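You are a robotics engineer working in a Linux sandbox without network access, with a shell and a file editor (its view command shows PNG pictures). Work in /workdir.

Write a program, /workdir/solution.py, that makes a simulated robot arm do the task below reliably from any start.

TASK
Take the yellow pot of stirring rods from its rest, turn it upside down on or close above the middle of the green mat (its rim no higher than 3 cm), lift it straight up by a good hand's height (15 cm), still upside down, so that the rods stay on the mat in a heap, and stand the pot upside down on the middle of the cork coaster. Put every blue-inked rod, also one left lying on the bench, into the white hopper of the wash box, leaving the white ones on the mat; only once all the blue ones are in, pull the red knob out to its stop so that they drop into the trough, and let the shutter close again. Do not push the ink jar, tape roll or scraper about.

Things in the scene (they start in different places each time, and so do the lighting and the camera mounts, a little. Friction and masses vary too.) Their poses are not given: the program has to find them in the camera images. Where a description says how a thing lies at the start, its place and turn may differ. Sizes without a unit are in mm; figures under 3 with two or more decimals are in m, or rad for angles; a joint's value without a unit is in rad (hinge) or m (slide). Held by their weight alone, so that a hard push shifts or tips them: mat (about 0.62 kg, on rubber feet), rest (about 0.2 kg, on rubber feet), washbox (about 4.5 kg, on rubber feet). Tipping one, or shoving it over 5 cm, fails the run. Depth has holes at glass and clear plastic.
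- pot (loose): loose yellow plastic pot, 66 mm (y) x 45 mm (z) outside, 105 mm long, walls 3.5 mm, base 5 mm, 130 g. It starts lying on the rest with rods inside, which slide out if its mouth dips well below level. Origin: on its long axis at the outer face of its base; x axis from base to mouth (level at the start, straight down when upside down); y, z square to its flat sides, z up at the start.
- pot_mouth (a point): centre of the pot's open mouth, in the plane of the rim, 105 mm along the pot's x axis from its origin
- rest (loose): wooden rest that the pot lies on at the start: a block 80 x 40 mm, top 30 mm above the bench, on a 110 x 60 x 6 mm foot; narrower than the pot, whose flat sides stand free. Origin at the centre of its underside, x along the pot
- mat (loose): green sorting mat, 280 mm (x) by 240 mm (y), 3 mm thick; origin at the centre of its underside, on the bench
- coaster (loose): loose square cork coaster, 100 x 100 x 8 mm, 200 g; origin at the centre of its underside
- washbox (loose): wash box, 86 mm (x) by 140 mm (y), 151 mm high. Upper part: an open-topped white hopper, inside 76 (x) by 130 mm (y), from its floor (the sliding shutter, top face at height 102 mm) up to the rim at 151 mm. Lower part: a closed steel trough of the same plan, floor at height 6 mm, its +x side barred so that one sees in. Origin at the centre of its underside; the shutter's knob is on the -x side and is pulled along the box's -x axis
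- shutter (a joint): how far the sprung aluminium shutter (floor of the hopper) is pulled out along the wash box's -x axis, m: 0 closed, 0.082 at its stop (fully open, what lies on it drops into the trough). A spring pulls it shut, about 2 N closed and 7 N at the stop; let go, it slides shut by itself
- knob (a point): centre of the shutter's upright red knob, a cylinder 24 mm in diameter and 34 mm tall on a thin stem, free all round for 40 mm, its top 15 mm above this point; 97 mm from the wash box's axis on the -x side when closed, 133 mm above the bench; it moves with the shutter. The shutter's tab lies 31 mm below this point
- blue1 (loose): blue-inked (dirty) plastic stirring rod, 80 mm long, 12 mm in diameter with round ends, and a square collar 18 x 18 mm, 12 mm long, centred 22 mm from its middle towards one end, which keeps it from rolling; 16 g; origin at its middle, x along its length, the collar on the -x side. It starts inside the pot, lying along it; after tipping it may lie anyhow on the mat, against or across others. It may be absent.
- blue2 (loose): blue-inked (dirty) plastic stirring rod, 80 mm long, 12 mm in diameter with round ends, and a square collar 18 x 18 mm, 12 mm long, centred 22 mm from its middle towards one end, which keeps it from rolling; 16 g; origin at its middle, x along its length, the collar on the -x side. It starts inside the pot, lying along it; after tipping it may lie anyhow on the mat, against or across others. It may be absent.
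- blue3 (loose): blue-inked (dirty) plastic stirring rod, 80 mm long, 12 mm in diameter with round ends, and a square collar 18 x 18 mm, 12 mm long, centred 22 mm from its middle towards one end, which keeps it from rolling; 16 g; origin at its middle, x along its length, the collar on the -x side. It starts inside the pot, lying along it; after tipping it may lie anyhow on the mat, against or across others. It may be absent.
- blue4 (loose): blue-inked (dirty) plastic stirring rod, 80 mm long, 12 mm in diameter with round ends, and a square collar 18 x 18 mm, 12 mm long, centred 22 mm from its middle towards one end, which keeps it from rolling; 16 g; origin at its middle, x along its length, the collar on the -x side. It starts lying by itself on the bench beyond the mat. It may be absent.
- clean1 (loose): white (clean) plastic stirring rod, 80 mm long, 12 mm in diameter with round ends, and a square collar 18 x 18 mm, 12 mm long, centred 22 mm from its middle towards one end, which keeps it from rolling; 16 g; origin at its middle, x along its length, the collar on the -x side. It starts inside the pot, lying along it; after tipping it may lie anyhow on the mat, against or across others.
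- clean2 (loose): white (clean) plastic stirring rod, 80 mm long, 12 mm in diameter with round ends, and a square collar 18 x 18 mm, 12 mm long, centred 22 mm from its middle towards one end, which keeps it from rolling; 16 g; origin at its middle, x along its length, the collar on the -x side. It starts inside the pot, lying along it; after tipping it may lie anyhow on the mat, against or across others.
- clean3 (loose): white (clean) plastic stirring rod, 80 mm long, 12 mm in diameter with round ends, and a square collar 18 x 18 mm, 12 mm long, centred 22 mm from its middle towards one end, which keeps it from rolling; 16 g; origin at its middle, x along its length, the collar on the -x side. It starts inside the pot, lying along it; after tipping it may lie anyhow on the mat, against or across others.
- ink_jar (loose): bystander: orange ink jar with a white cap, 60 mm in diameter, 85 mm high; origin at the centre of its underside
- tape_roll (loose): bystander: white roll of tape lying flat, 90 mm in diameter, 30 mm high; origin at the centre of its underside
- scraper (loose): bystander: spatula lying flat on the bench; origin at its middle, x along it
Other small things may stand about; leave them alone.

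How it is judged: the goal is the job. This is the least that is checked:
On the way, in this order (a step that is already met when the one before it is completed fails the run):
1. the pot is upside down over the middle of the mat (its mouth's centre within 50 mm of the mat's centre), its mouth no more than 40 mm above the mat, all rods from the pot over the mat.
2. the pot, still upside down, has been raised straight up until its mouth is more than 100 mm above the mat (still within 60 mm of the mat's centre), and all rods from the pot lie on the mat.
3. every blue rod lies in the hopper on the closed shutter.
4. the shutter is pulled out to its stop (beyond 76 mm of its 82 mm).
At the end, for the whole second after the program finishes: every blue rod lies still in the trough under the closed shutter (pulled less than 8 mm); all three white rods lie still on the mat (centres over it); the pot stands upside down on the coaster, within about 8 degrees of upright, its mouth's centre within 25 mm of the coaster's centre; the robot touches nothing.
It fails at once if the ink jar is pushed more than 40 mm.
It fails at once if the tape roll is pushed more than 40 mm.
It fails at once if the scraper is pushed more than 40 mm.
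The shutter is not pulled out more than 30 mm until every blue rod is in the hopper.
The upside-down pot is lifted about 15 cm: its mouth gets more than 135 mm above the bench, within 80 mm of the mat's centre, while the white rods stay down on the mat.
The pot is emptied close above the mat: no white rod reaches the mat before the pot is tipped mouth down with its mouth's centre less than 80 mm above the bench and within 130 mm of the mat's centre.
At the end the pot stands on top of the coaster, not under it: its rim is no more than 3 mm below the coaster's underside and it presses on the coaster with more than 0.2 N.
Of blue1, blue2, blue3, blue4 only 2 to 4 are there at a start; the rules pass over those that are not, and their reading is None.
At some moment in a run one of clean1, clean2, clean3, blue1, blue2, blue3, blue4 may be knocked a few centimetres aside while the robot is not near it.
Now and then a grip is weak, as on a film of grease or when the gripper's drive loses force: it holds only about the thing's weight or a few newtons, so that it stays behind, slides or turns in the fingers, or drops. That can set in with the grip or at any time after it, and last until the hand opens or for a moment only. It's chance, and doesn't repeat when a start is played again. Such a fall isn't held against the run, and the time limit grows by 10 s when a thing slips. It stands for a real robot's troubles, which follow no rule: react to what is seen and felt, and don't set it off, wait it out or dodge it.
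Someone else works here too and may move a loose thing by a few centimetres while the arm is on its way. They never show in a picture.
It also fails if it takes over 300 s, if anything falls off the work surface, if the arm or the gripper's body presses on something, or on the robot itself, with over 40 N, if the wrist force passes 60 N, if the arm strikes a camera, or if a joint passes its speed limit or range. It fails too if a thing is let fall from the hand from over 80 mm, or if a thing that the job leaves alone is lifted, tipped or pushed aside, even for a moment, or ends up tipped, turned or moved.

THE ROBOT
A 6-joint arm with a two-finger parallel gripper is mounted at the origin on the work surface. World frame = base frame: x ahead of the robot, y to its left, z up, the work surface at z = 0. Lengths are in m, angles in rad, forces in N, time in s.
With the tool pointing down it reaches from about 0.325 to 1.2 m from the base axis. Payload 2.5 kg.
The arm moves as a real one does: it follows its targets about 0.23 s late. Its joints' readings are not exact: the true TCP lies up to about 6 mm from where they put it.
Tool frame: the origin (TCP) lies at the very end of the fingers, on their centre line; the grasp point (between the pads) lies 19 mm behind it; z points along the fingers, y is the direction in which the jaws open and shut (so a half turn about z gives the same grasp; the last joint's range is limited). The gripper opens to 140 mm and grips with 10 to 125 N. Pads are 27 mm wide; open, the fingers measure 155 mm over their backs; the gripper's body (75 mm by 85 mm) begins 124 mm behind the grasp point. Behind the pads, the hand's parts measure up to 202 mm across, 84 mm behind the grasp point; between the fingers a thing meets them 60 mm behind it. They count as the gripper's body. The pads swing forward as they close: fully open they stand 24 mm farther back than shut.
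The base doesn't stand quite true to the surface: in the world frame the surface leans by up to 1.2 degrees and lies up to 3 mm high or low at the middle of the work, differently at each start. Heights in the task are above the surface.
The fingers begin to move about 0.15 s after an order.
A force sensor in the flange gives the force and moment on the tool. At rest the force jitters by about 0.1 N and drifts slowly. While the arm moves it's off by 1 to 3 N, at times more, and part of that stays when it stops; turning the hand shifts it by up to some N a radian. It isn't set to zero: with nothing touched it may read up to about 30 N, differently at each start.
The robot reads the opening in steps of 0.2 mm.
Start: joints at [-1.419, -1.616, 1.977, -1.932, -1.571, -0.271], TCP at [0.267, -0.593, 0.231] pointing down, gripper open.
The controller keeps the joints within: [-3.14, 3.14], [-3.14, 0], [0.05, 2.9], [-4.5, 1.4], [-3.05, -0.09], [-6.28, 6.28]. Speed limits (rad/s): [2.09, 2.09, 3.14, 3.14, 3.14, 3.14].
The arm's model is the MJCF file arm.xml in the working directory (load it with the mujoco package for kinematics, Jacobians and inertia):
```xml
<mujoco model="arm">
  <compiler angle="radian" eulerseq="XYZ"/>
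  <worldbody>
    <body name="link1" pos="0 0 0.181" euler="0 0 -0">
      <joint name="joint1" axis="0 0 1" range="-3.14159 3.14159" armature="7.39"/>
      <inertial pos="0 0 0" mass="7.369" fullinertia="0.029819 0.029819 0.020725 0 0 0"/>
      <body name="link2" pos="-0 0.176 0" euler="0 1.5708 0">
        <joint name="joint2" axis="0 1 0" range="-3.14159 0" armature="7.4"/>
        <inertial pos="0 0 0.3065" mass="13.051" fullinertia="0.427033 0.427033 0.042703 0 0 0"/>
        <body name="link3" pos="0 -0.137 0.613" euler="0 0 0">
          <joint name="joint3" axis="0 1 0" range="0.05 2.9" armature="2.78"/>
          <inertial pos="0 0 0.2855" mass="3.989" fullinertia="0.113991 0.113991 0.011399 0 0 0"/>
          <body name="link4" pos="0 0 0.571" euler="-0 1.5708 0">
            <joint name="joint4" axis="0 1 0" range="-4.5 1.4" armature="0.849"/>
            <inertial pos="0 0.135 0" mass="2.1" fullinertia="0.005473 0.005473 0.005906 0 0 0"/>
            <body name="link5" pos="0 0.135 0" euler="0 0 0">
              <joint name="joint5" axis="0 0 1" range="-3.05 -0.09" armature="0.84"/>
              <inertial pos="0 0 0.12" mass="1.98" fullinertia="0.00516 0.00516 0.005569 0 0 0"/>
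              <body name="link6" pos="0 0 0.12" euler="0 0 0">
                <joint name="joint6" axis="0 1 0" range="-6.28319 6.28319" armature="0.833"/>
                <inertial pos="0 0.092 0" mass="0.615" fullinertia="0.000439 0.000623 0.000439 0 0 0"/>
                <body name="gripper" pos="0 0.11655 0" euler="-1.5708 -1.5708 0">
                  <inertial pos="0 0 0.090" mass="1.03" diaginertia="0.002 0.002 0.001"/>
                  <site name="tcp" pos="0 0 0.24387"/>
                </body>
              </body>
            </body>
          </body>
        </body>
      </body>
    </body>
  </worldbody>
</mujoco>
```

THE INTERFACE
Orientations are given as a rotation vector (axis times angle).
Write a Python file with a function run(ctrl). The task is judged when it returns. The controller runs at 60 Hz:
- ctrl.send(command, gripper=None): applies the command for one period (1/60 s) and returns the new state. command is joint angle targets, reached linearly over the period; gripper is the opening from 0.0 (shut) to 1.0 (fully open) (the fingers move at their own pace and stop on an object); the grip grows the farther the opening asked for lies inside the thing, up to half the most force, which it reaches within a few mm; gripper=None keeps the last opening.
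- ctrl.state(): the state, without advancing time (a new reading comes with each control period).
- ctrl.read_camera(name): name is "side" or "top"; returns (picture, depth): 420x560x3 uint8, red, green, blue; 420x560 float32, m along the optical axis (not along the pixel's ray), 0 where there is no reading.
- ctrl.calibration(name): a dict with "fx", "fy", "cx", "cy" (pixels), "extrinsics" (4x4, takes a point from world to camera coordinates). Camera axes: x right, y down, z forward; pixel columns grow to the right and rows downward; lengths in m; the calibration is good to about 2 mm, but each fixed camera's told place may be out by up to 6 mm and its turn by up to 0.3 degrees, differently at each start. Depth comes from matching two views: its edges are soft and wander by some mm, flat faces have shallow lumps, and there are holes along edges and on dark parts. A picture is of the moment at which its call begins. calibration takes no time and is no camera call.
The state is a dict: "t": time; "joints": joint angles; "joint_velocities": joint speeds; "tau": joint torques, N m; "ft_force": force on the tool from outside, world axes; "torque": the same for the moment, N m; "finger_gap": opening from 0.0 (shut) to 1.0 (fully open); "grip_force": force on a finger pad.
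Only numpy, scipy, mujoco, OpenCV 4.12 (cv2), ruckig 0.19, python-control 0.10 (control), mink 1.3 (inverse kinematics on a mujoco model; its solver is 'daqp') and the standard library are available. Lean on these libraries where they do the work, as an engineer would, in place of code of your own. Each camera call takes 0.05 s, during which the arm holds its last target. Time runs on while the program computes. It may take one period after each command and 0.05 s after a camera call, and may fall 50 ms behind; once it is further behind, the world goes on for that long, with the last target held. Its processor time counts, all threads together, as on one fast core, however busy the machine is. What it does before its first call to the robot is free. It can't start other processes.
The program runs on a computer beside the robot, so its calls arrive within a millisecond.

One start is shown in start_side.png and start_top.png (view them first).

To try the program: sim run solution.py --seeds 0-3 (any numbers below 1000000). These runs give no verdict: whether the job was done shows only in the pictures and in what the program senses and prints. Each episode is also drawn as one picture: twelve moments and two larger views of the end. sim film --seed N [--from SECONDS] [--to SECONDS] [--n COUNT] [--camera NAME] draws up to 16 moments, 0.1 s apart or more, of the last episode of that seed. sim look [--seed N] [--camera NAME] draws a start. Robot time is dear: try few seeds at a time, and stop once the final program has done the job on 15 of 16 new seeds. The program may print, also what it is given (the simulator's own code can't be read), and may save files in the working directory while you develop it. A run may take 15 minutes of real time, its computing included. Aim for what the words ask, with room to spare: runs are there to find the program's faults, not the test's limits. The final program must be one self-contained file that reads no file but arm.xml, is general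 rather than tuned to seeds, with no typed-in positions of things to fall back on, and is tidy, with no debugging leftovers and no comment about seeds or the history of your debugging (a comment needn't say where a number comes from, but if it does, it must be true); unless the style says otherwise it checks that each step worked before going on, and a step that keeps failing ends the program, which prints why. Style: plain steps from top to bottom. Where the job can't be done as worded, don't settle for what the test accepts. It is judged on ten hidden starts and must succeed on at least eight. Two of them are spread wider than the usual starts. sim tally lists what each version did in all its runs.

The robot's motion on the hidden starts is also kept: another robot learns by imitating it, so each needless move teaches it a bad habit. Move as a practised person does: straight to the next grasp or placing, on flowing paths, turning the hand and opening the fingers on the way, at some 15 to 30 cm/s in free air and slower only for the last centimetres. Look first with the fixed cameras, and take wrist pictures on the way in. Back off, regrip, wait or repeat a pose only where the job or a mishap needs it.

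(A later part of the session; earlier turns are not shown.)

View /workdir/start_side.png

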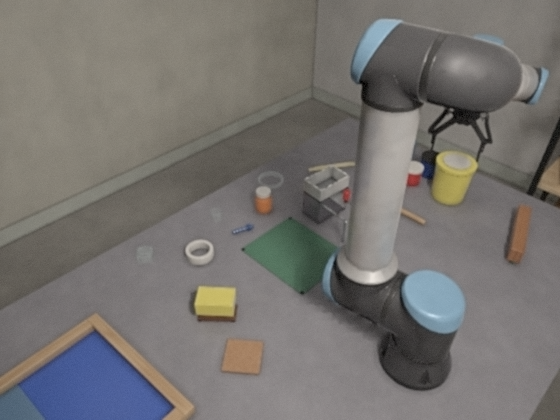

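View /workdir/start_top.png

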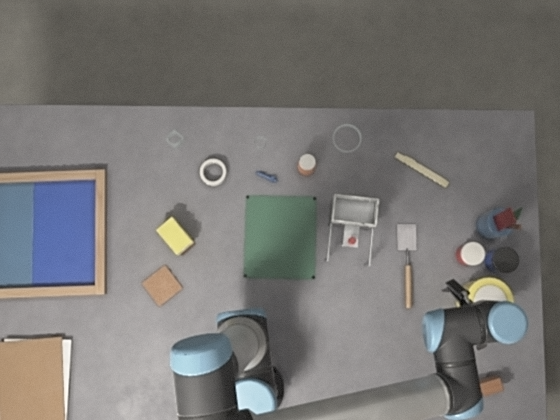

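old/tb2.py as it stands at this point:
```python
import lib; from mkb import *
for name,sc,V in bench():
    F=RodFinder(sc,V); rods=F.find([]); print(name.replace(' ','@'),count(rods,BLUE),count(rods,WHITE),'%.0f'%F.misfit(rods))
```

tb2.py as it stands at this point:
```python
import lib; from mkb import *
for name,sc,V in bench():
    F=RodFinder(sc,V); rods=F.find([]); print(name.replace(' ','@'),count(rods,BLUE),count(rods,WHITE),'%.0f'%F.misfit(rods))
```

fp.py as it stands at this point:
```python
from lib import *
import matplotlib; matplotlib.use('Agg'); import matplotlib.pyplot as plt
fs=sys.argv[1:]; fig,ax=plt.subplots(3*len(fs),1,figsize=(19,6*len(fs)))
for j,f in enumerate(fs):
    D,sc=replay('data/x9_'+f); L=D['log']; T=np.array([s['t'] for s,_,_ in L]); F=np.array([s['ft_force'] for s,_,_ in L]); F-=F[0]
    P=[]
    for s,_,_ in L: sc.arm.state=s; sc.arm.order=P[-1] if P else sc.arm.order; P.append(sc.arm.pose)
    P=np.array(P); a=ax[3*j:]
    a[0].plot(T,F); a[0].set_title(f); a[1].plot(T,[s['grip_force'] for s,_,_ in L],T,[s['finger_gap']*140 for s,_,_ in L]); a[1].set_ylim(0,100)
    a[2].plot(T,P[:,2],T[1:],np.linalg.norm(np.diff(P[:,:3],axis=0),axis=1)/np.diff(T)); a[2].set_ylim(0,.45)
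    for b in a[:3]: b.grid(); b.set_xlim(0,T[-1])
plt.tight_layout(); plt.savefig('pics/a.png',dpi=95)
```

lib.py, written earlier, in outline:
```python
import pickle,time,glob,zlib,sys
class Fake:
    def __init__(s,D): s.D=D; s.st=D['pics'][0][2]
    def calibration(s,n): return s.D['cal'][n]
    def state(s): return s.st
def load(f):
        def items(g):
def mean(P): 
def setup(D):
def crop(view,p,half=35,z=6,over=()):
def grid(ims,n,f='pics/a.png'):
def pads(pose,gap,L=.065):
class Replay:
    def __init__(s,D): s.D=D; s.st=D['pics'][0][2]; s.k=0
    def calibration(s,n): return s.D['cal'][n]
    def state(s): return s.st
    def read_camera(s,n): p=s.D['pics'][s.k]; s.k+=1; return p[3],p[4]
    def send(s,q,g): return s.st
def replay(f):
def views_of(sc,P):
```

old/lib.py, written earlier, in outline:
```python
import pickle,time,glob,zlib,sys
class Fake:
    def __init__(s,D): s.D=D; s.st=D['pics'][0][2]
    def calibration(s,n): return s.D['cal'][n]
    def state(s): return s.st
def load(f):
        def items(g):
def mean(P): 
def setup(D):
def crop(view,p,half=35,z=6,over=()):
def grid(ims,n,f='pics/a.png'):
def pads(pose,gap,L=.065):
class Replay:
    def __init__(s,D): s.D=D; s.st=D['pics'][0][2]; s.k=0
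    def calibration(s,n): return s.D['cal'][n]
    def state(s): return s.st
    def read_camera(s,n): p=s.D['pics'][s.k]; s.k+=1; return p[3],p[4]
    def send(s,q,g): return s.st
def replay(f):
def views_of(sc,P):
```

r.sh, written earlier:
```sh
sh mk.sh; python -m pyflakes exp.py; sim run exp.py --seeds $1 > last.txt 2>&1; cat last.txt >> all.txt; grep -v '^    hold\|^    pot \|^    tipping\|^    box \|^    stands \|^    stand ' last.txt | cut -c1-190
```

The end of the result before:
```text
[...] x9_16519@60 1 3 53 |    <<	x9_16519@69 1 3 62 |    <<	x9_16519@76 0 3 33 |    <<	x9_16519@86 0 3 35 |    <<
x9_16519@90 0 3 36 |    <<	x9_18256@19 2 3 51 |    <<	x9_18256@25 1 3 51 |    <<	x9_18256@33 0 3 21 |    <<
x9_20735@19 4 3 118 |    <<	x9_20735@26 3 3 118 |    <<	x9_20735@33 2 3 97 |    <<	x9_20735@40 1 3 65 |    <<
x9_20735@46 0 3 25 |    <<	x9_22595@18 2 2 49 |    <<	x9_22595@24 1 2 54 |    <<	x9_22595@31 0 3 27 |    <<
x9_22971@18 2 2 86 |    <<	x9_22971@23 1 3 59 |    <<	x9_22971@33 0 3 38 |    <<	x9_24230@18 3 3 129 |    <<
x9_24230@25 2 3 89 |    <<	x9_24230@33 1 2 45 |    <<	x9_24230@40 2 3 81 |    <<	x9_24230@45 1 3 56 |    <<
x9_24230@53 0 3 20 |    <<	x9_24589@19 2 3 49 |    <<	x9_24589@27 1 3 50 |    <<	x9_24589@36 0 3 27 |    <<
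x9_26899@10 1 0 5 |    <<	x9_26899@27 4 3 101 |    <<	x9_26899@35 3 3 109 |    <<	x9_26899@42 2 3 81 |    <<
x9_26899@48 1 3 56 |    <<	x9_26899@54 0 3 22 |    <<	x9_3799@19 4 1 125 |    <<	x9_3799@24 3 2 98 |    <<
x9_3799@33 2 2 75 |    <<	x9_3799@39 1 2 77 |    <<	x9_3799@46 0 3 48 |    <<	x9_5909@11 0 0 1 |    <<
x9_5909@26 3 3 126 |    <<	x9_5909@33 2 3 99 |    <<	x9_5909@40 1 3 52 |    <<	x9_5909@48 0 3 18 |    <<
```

```bash
cd /workdir && wc -l o1.txt o2.txt; ls src_v15 old; python old/tb2.py > o1.txt; paste o1.txt o2.txt | awk '($2!=$6||$3!=$7||($4-$8)^2>100)'
```

```text
   0 o1.txt
 124 o2.txt
 124 total
old:
lib.py
mkb.py
tb2.py

src_v15:
a_head.py
b_cam.py
c_arm.py
d_scene.py
e_pot.py
f_a_rods.py
f_grasp.py
g_job.py
rec.py
x1.py
x2.py
x3.py
x5.py
x7.py
123	123
x4_7326away 2 3 92	x4_7326away 2 3 105
x7_20054@19 4 3 133	x7_20054@19 4 3 116
x7_20054@27 4 3 144	x7_20054@27 3 3 137
x7_20054@34 3 2 127	x7_20054@34 3 3 113
x7_29729@33 3 3 107	x7_29729@33 3 2 131
x8_11845@19 4 2 161	x8_11845@19 4 2 175
x8_11845@26 3 2 151	x8_11845@26 3 2 162
x8_11845@32 4 2 164	x8_11845@32 3 2 174
x8_11845@38 3 2 156	x8_11845@38 3 2 167
x8_11845@46 2 3 100	x8_11845@46 2 3 116
x8_11845@53 1 3 63	x8_11845@53 1 3 92
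x9_16519@22 3 3 1206	x9_16519@22 3 3 114
x9_16519@30 2 3 1408	x9_16519@30 2 3 56
x9_16519@43 2 3 1056	x9_16519@43 2 3 61
x9_16519@51 3 3 1473	x9_16519@51 1 3 41
x9_16519@60 1 3 800	x9_16519@60 1 3 53
x9_16519@69 1 3 875	x9_16519@69 1 3 62
x9_16519@76 1 3 1232	x9_16519@76 0 3 33
x9_16519@86 1 3 813	x9_16519@86 0 3 35
x9_16519@90 2 3 801	x9_16519@90 0 3 36
x9_20735@46 0 3 37	x9_20735@46 0 3 25
x9_22595@18 2 2 270	x9_22595@18 2 2 49
x9_22595@24 1 2 279	x9_22595@24 1 2 54
x9_22595@31 0 3 176	x9_22595@31 0 3 27
x9_24230@25 3 3 88	x9_24230@25 2 3 89
x9_24589@19 2 3 61	x9_24589@19 2 3 49
x9_24589@27 1 3 61	x9_24589@27 1 3 50
x9_26899@42 2 3 92	x9_26899@42 2 3 81
x9_3799@19 4 2 129	x9_3799@19 4 1 125
x9_3799@33 2 2 86	x9_3799@33 2 2 75
x9_3799@39 1 2 89	x9_3799@39 1 2 77
```

```bash
cd /workdir && sh r.sh 15,345,326,301
```

```text
seed 15: ran (58.35 s, 0.18 s of it while the program computed)
  peaks (forces smoothed over 0.04 s; joint_speed as a share of its limit): {'wrist_N': 23.23, 'joint_speed': 0.76}; upsets: ['blue3 knocked at 40.4 s']
  printed:
    key 16519
    tip 0.035811209795213614 66.98192775446265 [ 0.4393 -0.0321  3.0058]
    lowered 0.022672619181965267
    stood -0.004032304704518416
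    rods 20.4 blue 3 white 3 misfit 76
    grasp  20.4 merit 0.0060 col 1 [ 0.6752 -0.0198  0.0018  1.7056  0.    ] along 0.004 steps 1 open 0.030
    hover 21.9 support 1.2098697 bias [-0.0076  0.0034 -0.0028] [0.0014 0.0011 0.0019]
    touch -0.0010962761345116772 error -0.0007309611559671667 True
    gripped 24.6 0.010151999999999998 23.214041590690613
    rods 27.0 blue 2 white 3 misfit 78
    grasp  27.5 merit 0.0042 col 1 [ 0.4552 -0.0705  0.0222  1.5123  0.    ] along -0.032 steps 1 open 0.033
    hover 29.7 support 0.0 bias [-0.0055  0.004  -0.0035] [0.0009 0.001  0.0006]
    gripped 31.1 0.016356 28.653445632044168
    rods 33.4 blue 1 white 3 misfit 43
    grasp  34.0 merit 0.0001 col 1 [ 0.4008 -0.0762  0.0088  1.1191  0.    ] along -0.040 steps 1 open 0.028
    hover 36.3 support 1.090765e-06 bias [-0.0051  0.0041 -0.0035] [0.0009 0.0011 0.0006]
    gripped 38.9 0.015979999999999998 18.48710627295077
    it slid out of the fingers; looking again
    rods 41.6 blue 1 white 3 misfit 43
    grasp  41.6 merit -0.0050 col 1 [ 0.4263 -0.0527  0.0083  1.4361  0.    ] along -0.008 steps 4 open 0.029
    hover 43.0 support 0.42238444 bias [-0.005   0.0041 -0.0035] [0.001  0.0012 0.0007]
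    gripped 46.5 0.016356 27.800061659363564
    rods 49.0 blue 0 white 3 misfit 16
    3 blue rods put into the hopper, 3 white ones seen on the mat
    knob 52.3 0.022747999999999997 19.77594405412674 [1.9334 0.4393 1.2022] [-0.0043  0.0058 -0.0037  0.      0.    ]
    pulled True 0.08304007056293872 0.022747999999999997 19.738662242889404
    hopper 0 0.0031601384621558343 [-0.0015  0.0005  0.    ]
    rods 57.0 blue 0 white 3 misfit 18
    done
seed 345: ran (53.93 s, 0.21 s of it while the program computed)
  peaks (forces smoothed over 0.04 s; joint_speed as a share of its limit): {'wrist_N': 18.64, 'joint_speed': 0.83}; upsets: ['mat was moved 20 mm at 2.8 s']
  printed:
    key 1358
    tip 0.037207473196809074 57.8172950094488 [0.4239 0.003  3.0468]
    lowered 0.023901780893807435
    stood -0.002745336384104277
    rods 20.1 blue 3 white 2 misfit 98
    grasp  20.2 merit 0.0055 col 1 [0.3924 0.0209 0.0212 1.0199 0.    ] along 0.020 steps 1 open 0.029
    hover 21.8 support 1.0136714 bias [-0.0017  0.0042  0.0004] [0.0011 0.001  0.0016]
    gripped 23.2 0.010151999999999998 23.40013235807419
    rods 25.9 blue 2 white 3 misfit 98
    rods 28.2 blue 2 white 3 misfit 75
    grasp  28.3 merit 0.0052 col 1 [ 0.5983 -0.015   0.0018  1.4467  0.    ] along 0.032 steps 1 open 0.030
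    hover 30.3 support 1.1091287 bias [-0.0013  0.0045  0.0003] [0.0012 0.0011 0.0015]
    touch 0.0013216341590360026 error -0.0031488714495148465 True
    gripped 32.6 0.009963999999999999 20.346915875561535
    rods 34.9 blue 1 white 3 misfit 92
    grasp  35.4 merit -0.0011 col 1 [0.4221 0.0004 0.0085 1.2107 0.    ] along -0.009 steps 4 open 0.029
    hover 37.5 support 1.1178592 bias [ 0.0012  0.0037 -0.0025] [0.001  0.0011 0.0006]
    gripped 42.1 0.016168 27.483589636394754
    rods 44.6 blue 0 white 3 misfit 53
    3 blue rods put into the hopper, 3 white ones seen on the mat
    knob 47.8 0.022747999999999997 20.07414937019348 [0.8507 0.1368 1.1602] [ 0.0015  0.0048 -0.0026  0.      0.    ]
    pulled True 0.08249034162781692 0.022747999999999997 20.04636436700821
    hopper 0 0.00222025174249485 [-0.0015  0.0005  0.    ]
    rods 52.6 blue 0 white 3 misfit 40
    done
seed 326: ran (55.93 s, 0.2 s of it while the program computed)
  peaks (forces smoothed over 0.04 s; joint_speed as a share of its limit): {'wrist_N': 23.8, 'joint_speed': 0.76}; upsets: ['clean1 knocked at 41.5 s']
  printed:
    key 29065
    tip 0.038603736598404534 44.55639018996587 [ 0.4355 -0.0845  0.1263]
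    lowered 0.022684938755613837
    stood -0.003356649426772315
    rods 19.7 blue 4 white 3 misfit 112
    grasp  19.8 merit 0.0060 col 1 [ 0.6234 -0.0258  0.0018  1.1523  0.    ] along 0.004 steps 1 open 0.030
    hover 21.1 support 0.62531424 bias [-0.0046  0.0059  0.0003] [0.0012 0.0011 0.0016]
    touch 0.003427490000024778 error -0.005254727290503622 True
    gripped 23.3 0.010151999999999998 23.382516503334045
    rods 26.2 blue 3 white 3 misfit 110
    grasp  26.4 merit 0.0020 col 1 [ 0.4269 -0.0645  0.0281  0.8807  0.    ] along 0.032 steps 1 open 0.019
    hover 28.5 support 0.62988937 bias [-0.0013  0.0045 -0.0045] [0.001  0.001  0.0006]
    gripped 30.8 0.009212 0.01923860691022128
    the fingers did not close on one rod; looking again
    rods 33.0 blue 2 white 2 misfit 81
    grasp  33.1 merit 0.0012 col 1 [ 0.4229 -0.0687  0.0164  0.7571  0.    ] along 0.030 steps 4 open 0.023
    hover 34.5 support 0.5831808 bias [-0.0013  0.0045 -0.0045] [0.0012 0.0013 0.0006]
    gripped 37.5 0.010151999999999998 22.757952531119372
    rods 40.0 blue 1 white 3 misfit 90
    grasp  40.5 merit 0.0053 col 1 [ 0.3915 -0.1492  0.0091  0.9723  0.    ] along -0.020 steps 1 open 0.036
    hover 42.6 support 0.5708759 bias [ 0.0001  0.0047 -0.0044] [0.001  0.0012 0.0007]
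    touch 0.0035665833819190085 error -0.010113866852918785 False
    gripped 44.1 0.016168 25.703983748098835
    rods 46.6 blue 0 white 3 misfit 50
    3 blue rods put into the hopper, 3 white ones seen on the mat
    knob 49.9 0.022747999999999997 20.18062323331833 [2.1835 0.9221 1.0855] [ 0.001   0.0054 -0.0045  0.      0.    ]
    pulled True 0.08318168312749986 0.022747999999999997 20.22411435842514
    hopper 0 0.002832397562360256 [-0.001   0.0005  0.    ]
    rods 54.6 blue 0 white 3 misfit 49
    done
seed 301: ran (43.5 s, 0.18 s of it while the program computed)
  peaks (forces smoothed over 0.04 s; joint_speed as a share of its limit): {'wrist_N': 34.48, 'joint_speed': 0.69}; upsets: ['mat was moved 23 mm at 2.4 s']
  printed:
    key 12485
    tip 0.0211393357937625 64.07105743287018 [ 0.4476 -0.0925  0.1311]
    the pot has slid 15 mm and turned -1 degrees in the fingers
    lowered 0.024072855523880846
    stood 0.010936244538961942
    rods 21.4 blue 2 white 3 misfit 35
    grasp  21.4 merit 0.0060 col 1 [ 0.7071 -0.0515  0.0018  1.8386  0.    ] along 0.004 steps 1 open 0.030
    hover 23.4 support 1.0612164 bias [-0.0088  0.0015  0.0043] [0.0013 0.0012 0.0018]
    touch 0.0058484554721146675 error -0.007675692762593511 True
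    gripped 25.1 0.010151999999999998 23.685540854930878
    rods 27.5 blue 1 white 3 misfit 87
    grasp  28.0 merit 0.0034 col 1 [ 0.4382 -0.1462  0.0094  0.7622  0.    ] along -0.036 steps 1 open 0.035
    hover 30.1 support 0.72561914 bias [-0.007   0.0015  0.0041] [0.0013 0.0013 0.0017]
    gripped 31.5 0.016168 27.888315779564437
    rods 33.9 blue 0 white 3 misfit 51
    2 blue rods put into the hopper, 3 white ones seen on the mat
    knob 37.2 0.022747999999999997 22.29202728252858 [-22.3272   4.5638  23.5118] [-0.0057  0.0025  0.0033  0.      0.    ]
    pulled True 0.08532060160428642 0.022747999999999997 21.62380278110504
    hopper 0 0.0030812202488216672 [ 0.     -0.0005  0.    ]
    rods 42.1 blue 0 white 3 misfit 61
    done
seed 15 drawn, picture: /workdir/pics/film_58_15.png
seed 301 drawn, picture: /workdir/pics/film_58_301.png
seed 326 drawn, picture: /workdir/pics/film_58_326.png
seed 345 drawn, picture: /workdir/pics/film_58_345.png
4 run
```

```bash
cd /workdir && grep 'touch.*True' all.txt | tail -22 | awk '{printf "%.1f ", $4*1000}'; echo; sed -n '/seed 301: ran/,$p' last.txt | grep 'box\|hold\|pot ' | cut -c1-200; python fp.py 12485; cp pics/a.png pics/b.png; cat > t27.py <<'E'
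from lib import *
f=sys.argv[1]; D,sc=replay('data/x9_'+f); N=D['notes']; ims=[]
for v in sc.views:
    ims.append(crop(v,np.r_[sc.mat[:2],0],55,4,[(slab(MAT_SIZE)(sc.mat),(0,0,255))]))
    ims.append(crop(v,np.r_[sc.washbox[:2],.1],44,5,[(block(*p)@turn(sc.washbox[2]).T+[*sc.washbox[:2],0],(0,0,255)) for p in WASHBOX_PARTS[:3]]))
for t in map(float,sys.argv[2:]):
    j=np.argmin([abs(n['t']-t) for n in N]); n=N[j]; sc.arm.bias=N[min(j+1,len(N)-1)]['bias']; sc.arm.holding=False
    for v in views_of(sc,D['pics'][slice(*n['k'])]):
        ims.append(crop(v,v.pose[:3],22,10,[(p,(0,0,255)) for p in hand_shapes(v.pose,v.gap)[:2]]+[(block(*WASHBOX_PARTS[2])@turn(sc.washbox[2]).T+[*sc.washbox[:2],0],(0,255,0))]))
grid(ims,4)
E
python t27.py 12485 23 29.7 35.8 4.5
```

View /workdir/pics/a.png

View /workdir/pics/b.png

```text
-2.4 -1.4 -3.2 -3.0 -0.9 -1.4 -4.2 -1.1 -4.3 -4.5 -11.2 -7.0 1.0 -3.1 -2.7 -4.0 -0.7 -3.1 -5.3 -7.7 
    pot 35.0 [ 0.0002 -0.0018  0.0009  0.0023  0.0002] (0.9280953983537203, 1437.920162369115, 15.159599330853187) bias [-0.0103  0.0007  0.0048  0.      0.    ] [0.0014 0.0011 0.0019]
    hold 6.5667 Fit(pose=array([-0.0044, -0.0002,  0.0124,  0.0208]), match=0.9374098349364797, agreement=1303.4682483829633, gain=102.73965033883594) 40.8246374130249
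    hold 9.7667 Fit(pose=array([-0.0032, -0.0059,  0.008 ,  0.0797]), match=0.9491826021339754, agreement=1098.962891684655, gain=162.39053152613724) 40.82652926445007
    hold 13.0333 Fit(pose=array([-0.0084, -0.0043,  0.0115, -0.0185]), match=0.9452131691008656, agreement=1092.673861739042, gain=352.7346284399134) 40.89505612850189
    the pot has slid 15 mm and turned -1 degrees in the fingers
    hold 18.6833 Fit(pose=array([ 0.0051, -0.0005, -0.004 ,  0.0391]), match=0.9365976248639004, agreement=1148.6196576025463, gain=74.53775171092522) 41.01064324378967
    box [-0.0015 -0.0032  0.0175] 0.55 0.55
    box [ 0.0005 -0.0037  0.035 ] 0.49 0.49
    box [-0.0005 -0.0027  0.025 ] 0.58 0.58
```

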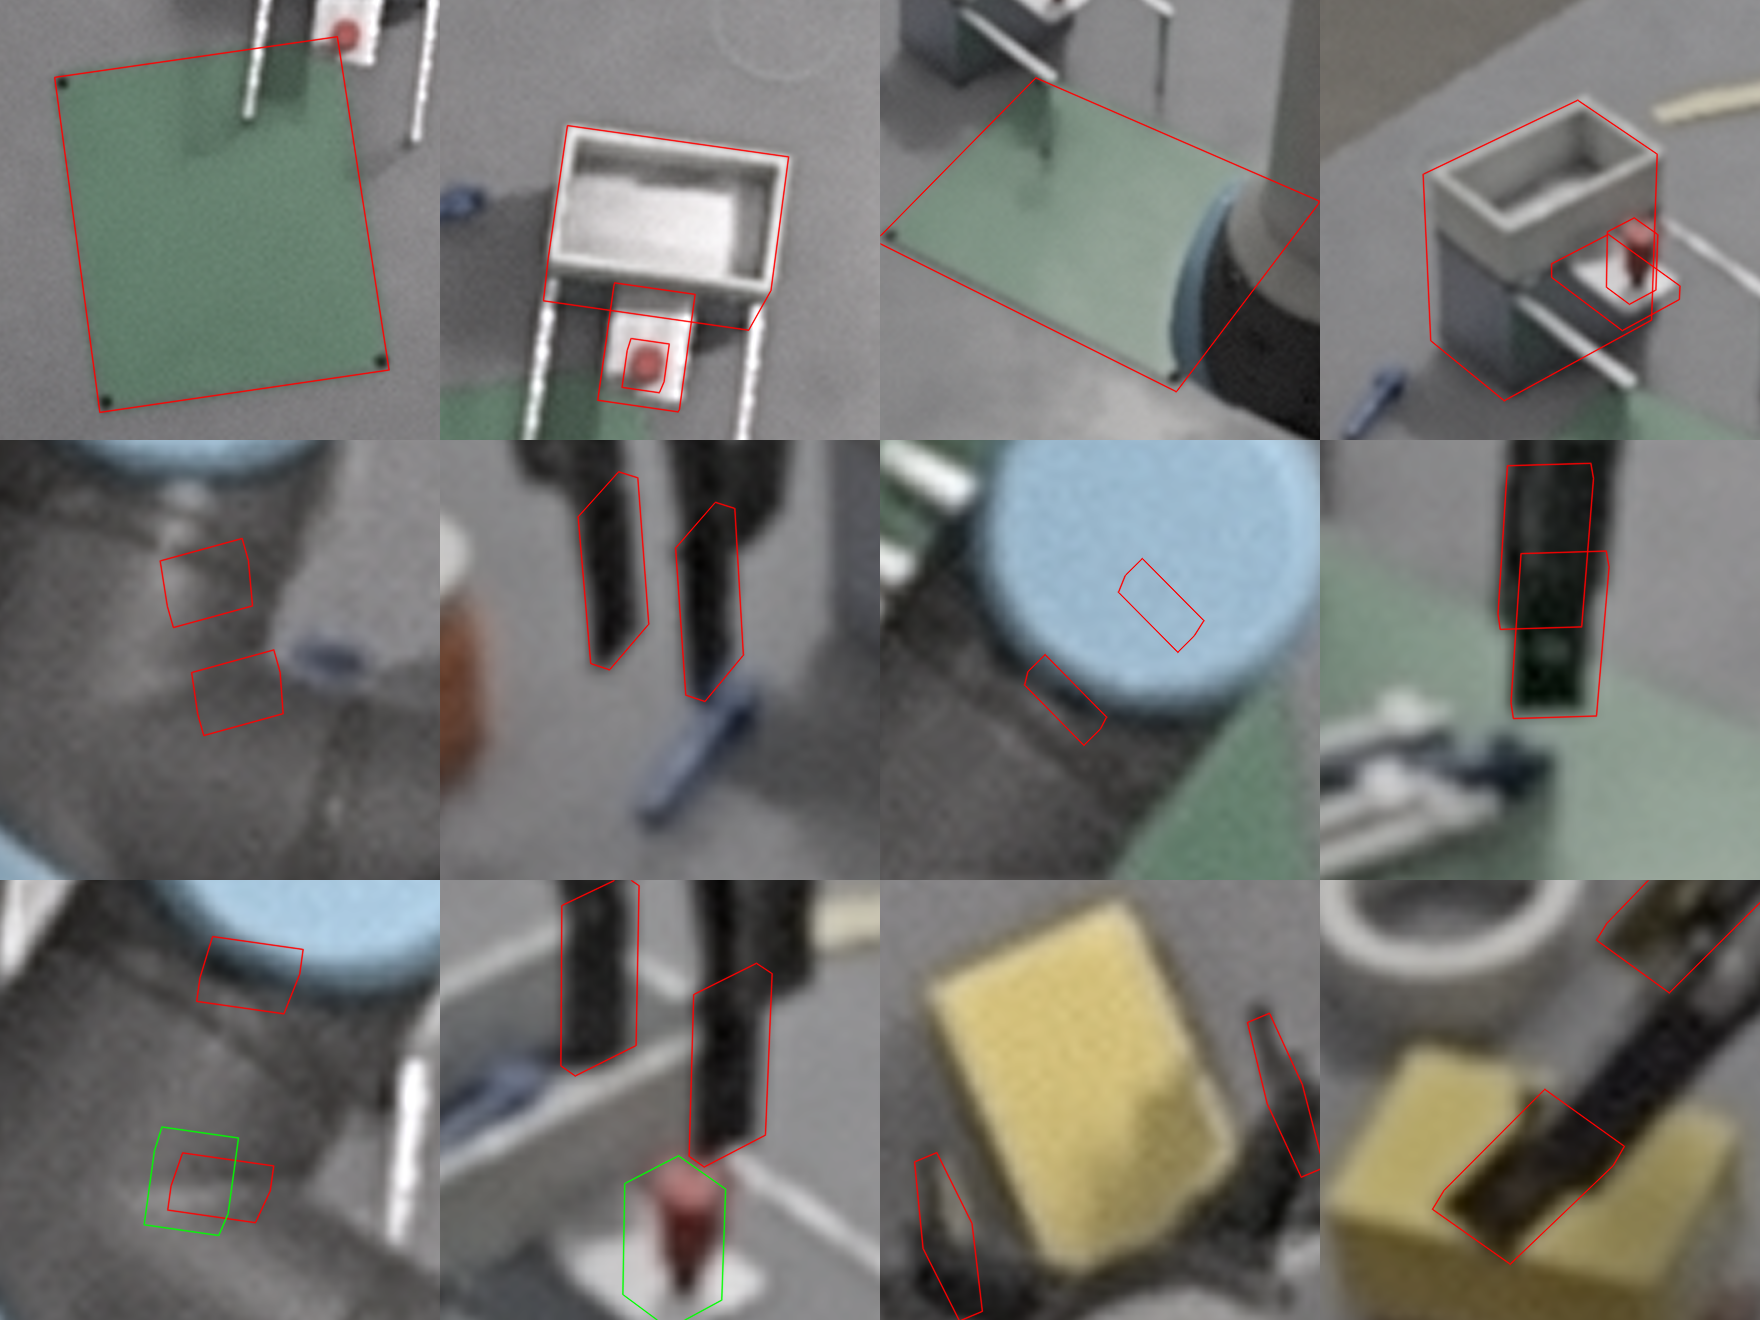

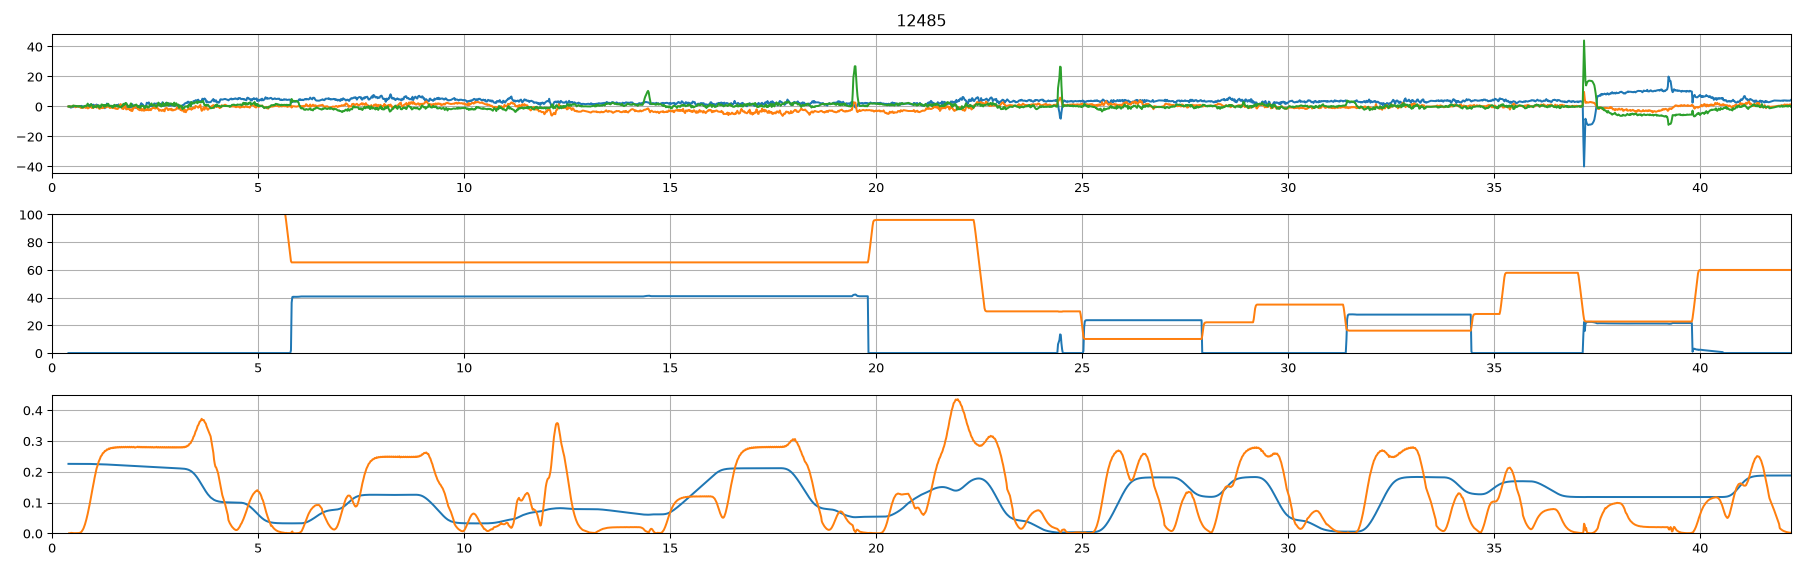

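```bash
cd /workdir && grep -A1 '^    pot [0-9]' all.txt | tail -60 | grep -v '^--' | cut -c1-175 | sed 's/match=.*gain/gain/; s/(0\.[0-9]*, [0-9.]*,/(/' | cut -c1-150; grep 'stood' all.txt | tail -18 | awk '{printf "%.1f ",$2*1000}'; echo; grep '^    knob' all.txt | tail -18 | sed 's/.*[0-9] \[\([^]]*\)\] \[.*/\1/'
```

```text
    pot 35.0 [ 0.001  -0.0004  0.0002 -0.0055  0.    ] ( 3.7472516879281117) bias [-0.0069  0.0024 -0.0064  0.      0.    ] [0.0017 0.00
    hold 6.9833 Fit(pose=array([-0.0014,  0.0005,  0.0041, -0.0376]), gain=14.094481152445477) 36.7149692773819
    pot 28.0 [ 0.0012 -0.0026 -0.0001 -0.0179  0.0001] ( 33.25716884716348) bias [-0.0043  0.0012 -0.0004  0.      0.    ] [0.0014 0.0009
    hold 6.6833 Fit(pose=array([-0.0012,  0.0002,  0.003 , -0.0108]), gain=9.634620403452743) 17.90176570415497
    pot 35.0 [-0.0003  0.0004  0.0005  0.0041 -0.    ] ( 3.0019341681016236) bias [-0.0051 -0.0047  0.0005  0.      0.    ] [0.0013 0.000
    hold 6.625 Fit(pose=array([-0.0004,  0.0009,  0.0055, -0.0656]), gain=28.634660674025504) 37.59713351726532
    pot 28.0 [-0.0014 -0.0048  0.0002  0.024   0.0001] ( 56.13155948644315) bias [-0.0027  0.0069 -0.0037  0.      0.    ] [0.0024 0.0021 
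    hold 6.4333 Fit(pose=array([-0.0046,  0.0022, -0.0256, -0.0419]), gain=412.11193368510925) 5.016132518649101
    pot 28.0 [-0.0007  0.0008 -0.0001 -0.0036 -0.    ] ( 3.749209046125719) bias [-0.0027  0.007  -0.004   0.      0.    ] [0.0023 0.002
    hold 13.8667 Fit(pose=array([-0.0006,  0.0005,  0.0039, -0.0788]), gain=16.807639317945792) 35.460296273231506
    pot 35.0 [ 0.0008 -0.0009 -0.0003 -0.0079  0.    ] ( 5.301422504835099) bias [-0.0054  0.0056 -0.0054  0.      0.    ] [0.0014 0.0011
    hold 6.3917 Fit(pose=array([-0.0008, -0.0003,  0.0011, -0.0515]), gain=4.858386108059422) 36.28183901309967
    pot 35.0 [-0.0011 -0.0003  0.0002 -0.0052 -0.    ] ( 4.266480658323789) bias [-0.0055  0.0014  0.0017  0.      0.    ] [0.0015 0.000
    hold 6.175 Fit(pose=array([-0.0023,  0.0035, -0.0256, -0.0238]), gain=393.3893871978186) 3.842737041413784
    pot 35.0 [-0.0006  0.0005  0.0002 -0.0137 -0.0001] ( 2.415027422688369) bias [-0.006   0.0023  0.0019  0.      0.    ] [0.0012 0.000
    hold 14.2083 Fit(pose=array([ 0.0004,  0.0004,  0.0045, -0.0652]), gain=22.866758772011398) 37.47841715812683
    pot 35.0 [-0.0004  0.0004  0.0005  0.0008 -0.    ] ( 3.055189953817499) bias [-0.0052 -0.0048  0.0006  0.      0.    ] [0.0013 0.000
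    hold 6.625 Fit(pose=array([-0.0004,  0.001 ,  0.0055, -0.0651]), gain=28.623254639859127) 37.69600510597229
    pot 35.0 [-0.0005  0.0024 -0.0001 -0.0095  0.    ] ( 15.368211837089092) bias [-0.0042  0.0066 -0.0006  0.      0.    ] [0.0015 0.001
    hold 6.6333 Fit(pose=array([0.0001, 0.0006, 0.005 , 0.0038]), gain=24.42154115992759) 37.179211378097534
    pot 35.0 [ 0.0012 -0.0024 -0.      0.0231  0.0001] ( 21.529959977570527) bias [-0.0046  0.0036 -0.0008  0.      0.    ] [0.0016 0.00
    hold 6.4333 Fit(pose=array([-0.0002,  0.0002,  0.0048, -0.0498]), gain=20.13250491184321) 38.2876181602478
    pot 28.0 [ 0.0001  0.0022  0.0003 -0.0138  0.0002] ( 12.99589167548663) bias [-0.0044  0.0051  0.0015  0.      0.    ] [0.0016 0.001
    hold 6.4083 Fit(pose=array([0.0015, 0.0017, 0.0029, 0.0695]), gain=24.308773711836608) 36.9642037153244
    pot 35.0 [-0.0102  0.0026 -0.0013 -0.0638 -0.0002] ( 166.8041416039173) bias [-0.0124  0.0024 -0.0059  0.      0.    ] [0.0013 0.0009
    hold 7.325 Fit(pose=array([ 0.0015, -0.0017, -0.0055, -0.1258]), gain=42.91431175555134) 43.72251973434686
    pot 35.0 [0.0004 0.003  0.0002 0.0001 0.0001] ( 23.94298122722962) bias [-0.0005 -0.0025 -0.0027  0.      0.    ] [0.0014 0.001  0.00
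    hold 6.7417 Fit(pose=array([-0.0008,  0.0004,  0.0083, -0.1689]), gain=59.17631670780142) 37.642173171043396
    pot 21.0 [ 0.001  -0.0005 -0.0002 -0.0027  0.    ] ( 3.775324055688449) bias [-0.0051  0.0035 -0.0036  0.      0.    ] [0.0025 0.001
    hold 6.8 Fit(pose=array([ 0.0007, -0.0003, -0.0001,  0.0346]), gain=2.5004724407728824) 35.090197920799255
    pot 35.0 [ 0.0016 -0.0007  0.0002  0.0042  0.0001] ( 7.735876470233731) bias [-0.0033  0.0065 -0.0015  0.      0.    ] [0.0013 0.000
    hold 6.7917 Fit(pose=array([-0.0008,  0.0012,  0.0068, -0.1473]), gain=33.16535638218083) 37.417956590652466
    pot 35.0 [-0.0011  0.001  -0.0001 -0.0088  0.0001] ( 7.1437515544171255) bias [-0.0094  0.0023 -0.0017  0.      0.    ] [0.0014 0.001
    hold 6.95 Fit(pose=array([-0.0022,  0.0016,  0.0034, -0.0331]), gain=13.243070819476571) 35.79920053482056
    pot 35.0 [-0.0035  0.0003 -0.0002  0.0204  0.0001] ( 28.993158860759607) bias [-0.0032  0.0037  0.0009  0.      0.    ] [0.0011 0.00
    hold 6.5917 Fit(pose=array([-0.0042,  0.0009,  0.0055, -0.0962]), gain=23.55434086624903) 37.77728855609894
    pot 35.0 [-0.0027 -0.0003  0.0001  0.0171  0.    ] ( 15.514762322820586) bias [-0.0062  0.0049  0.0008  0.      0.    ] [0.0012 0.001
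    hold 6.35 Fit(pose=array([-0.0022, -0.0015,  0.0054, -0.0287]), gain=46.52285196572488) 38.7815397977829
    pot 35.0 [ 0.0002 -0.0018  0.0009  0.0023  0.0002] ( 15.159599330853187) bias [-0.0103  0.0007  0.0048  0.      0.    ] [0.0014 0.001
    hold 6.5667 Fit(pose=array([-0.0044, -0.0002,  0.0124,  0.0208]), gain=102.73965033883594) 40.8246374130249
0.0 0.0 1.2 -3.2 -3.5 3.2 1.1 -2.4 0.5 3.7 -12.6 1.9 0.6 1.4 -4.0 -2.7 -3.4 10.9 
2.8009 1.1791 3.5871
3.5127 1.2959 4.4782
1.9138 0.7865 2.9826
1.7338 1.2637 4.1974
2.8872 1.0914 3.0805
1.4058 1.6527 3.6608
3.1455 1.3248 2.7137
2.3776 1.1199 4.9118
0.9553 0.739  3.4081
1.9842 0.9582 2.2629
2.453  1.2603 3.5499
1.6012 0.8957 3.3124
1.2536 1.9653 2.3705
2.7797 1.5087 3.5879
1.9334 0.4393 1.2022
0.8507 0.1368 1.1602
2.1835 0.9221 1.0855
-22.3272   4.5638  23.5118
```

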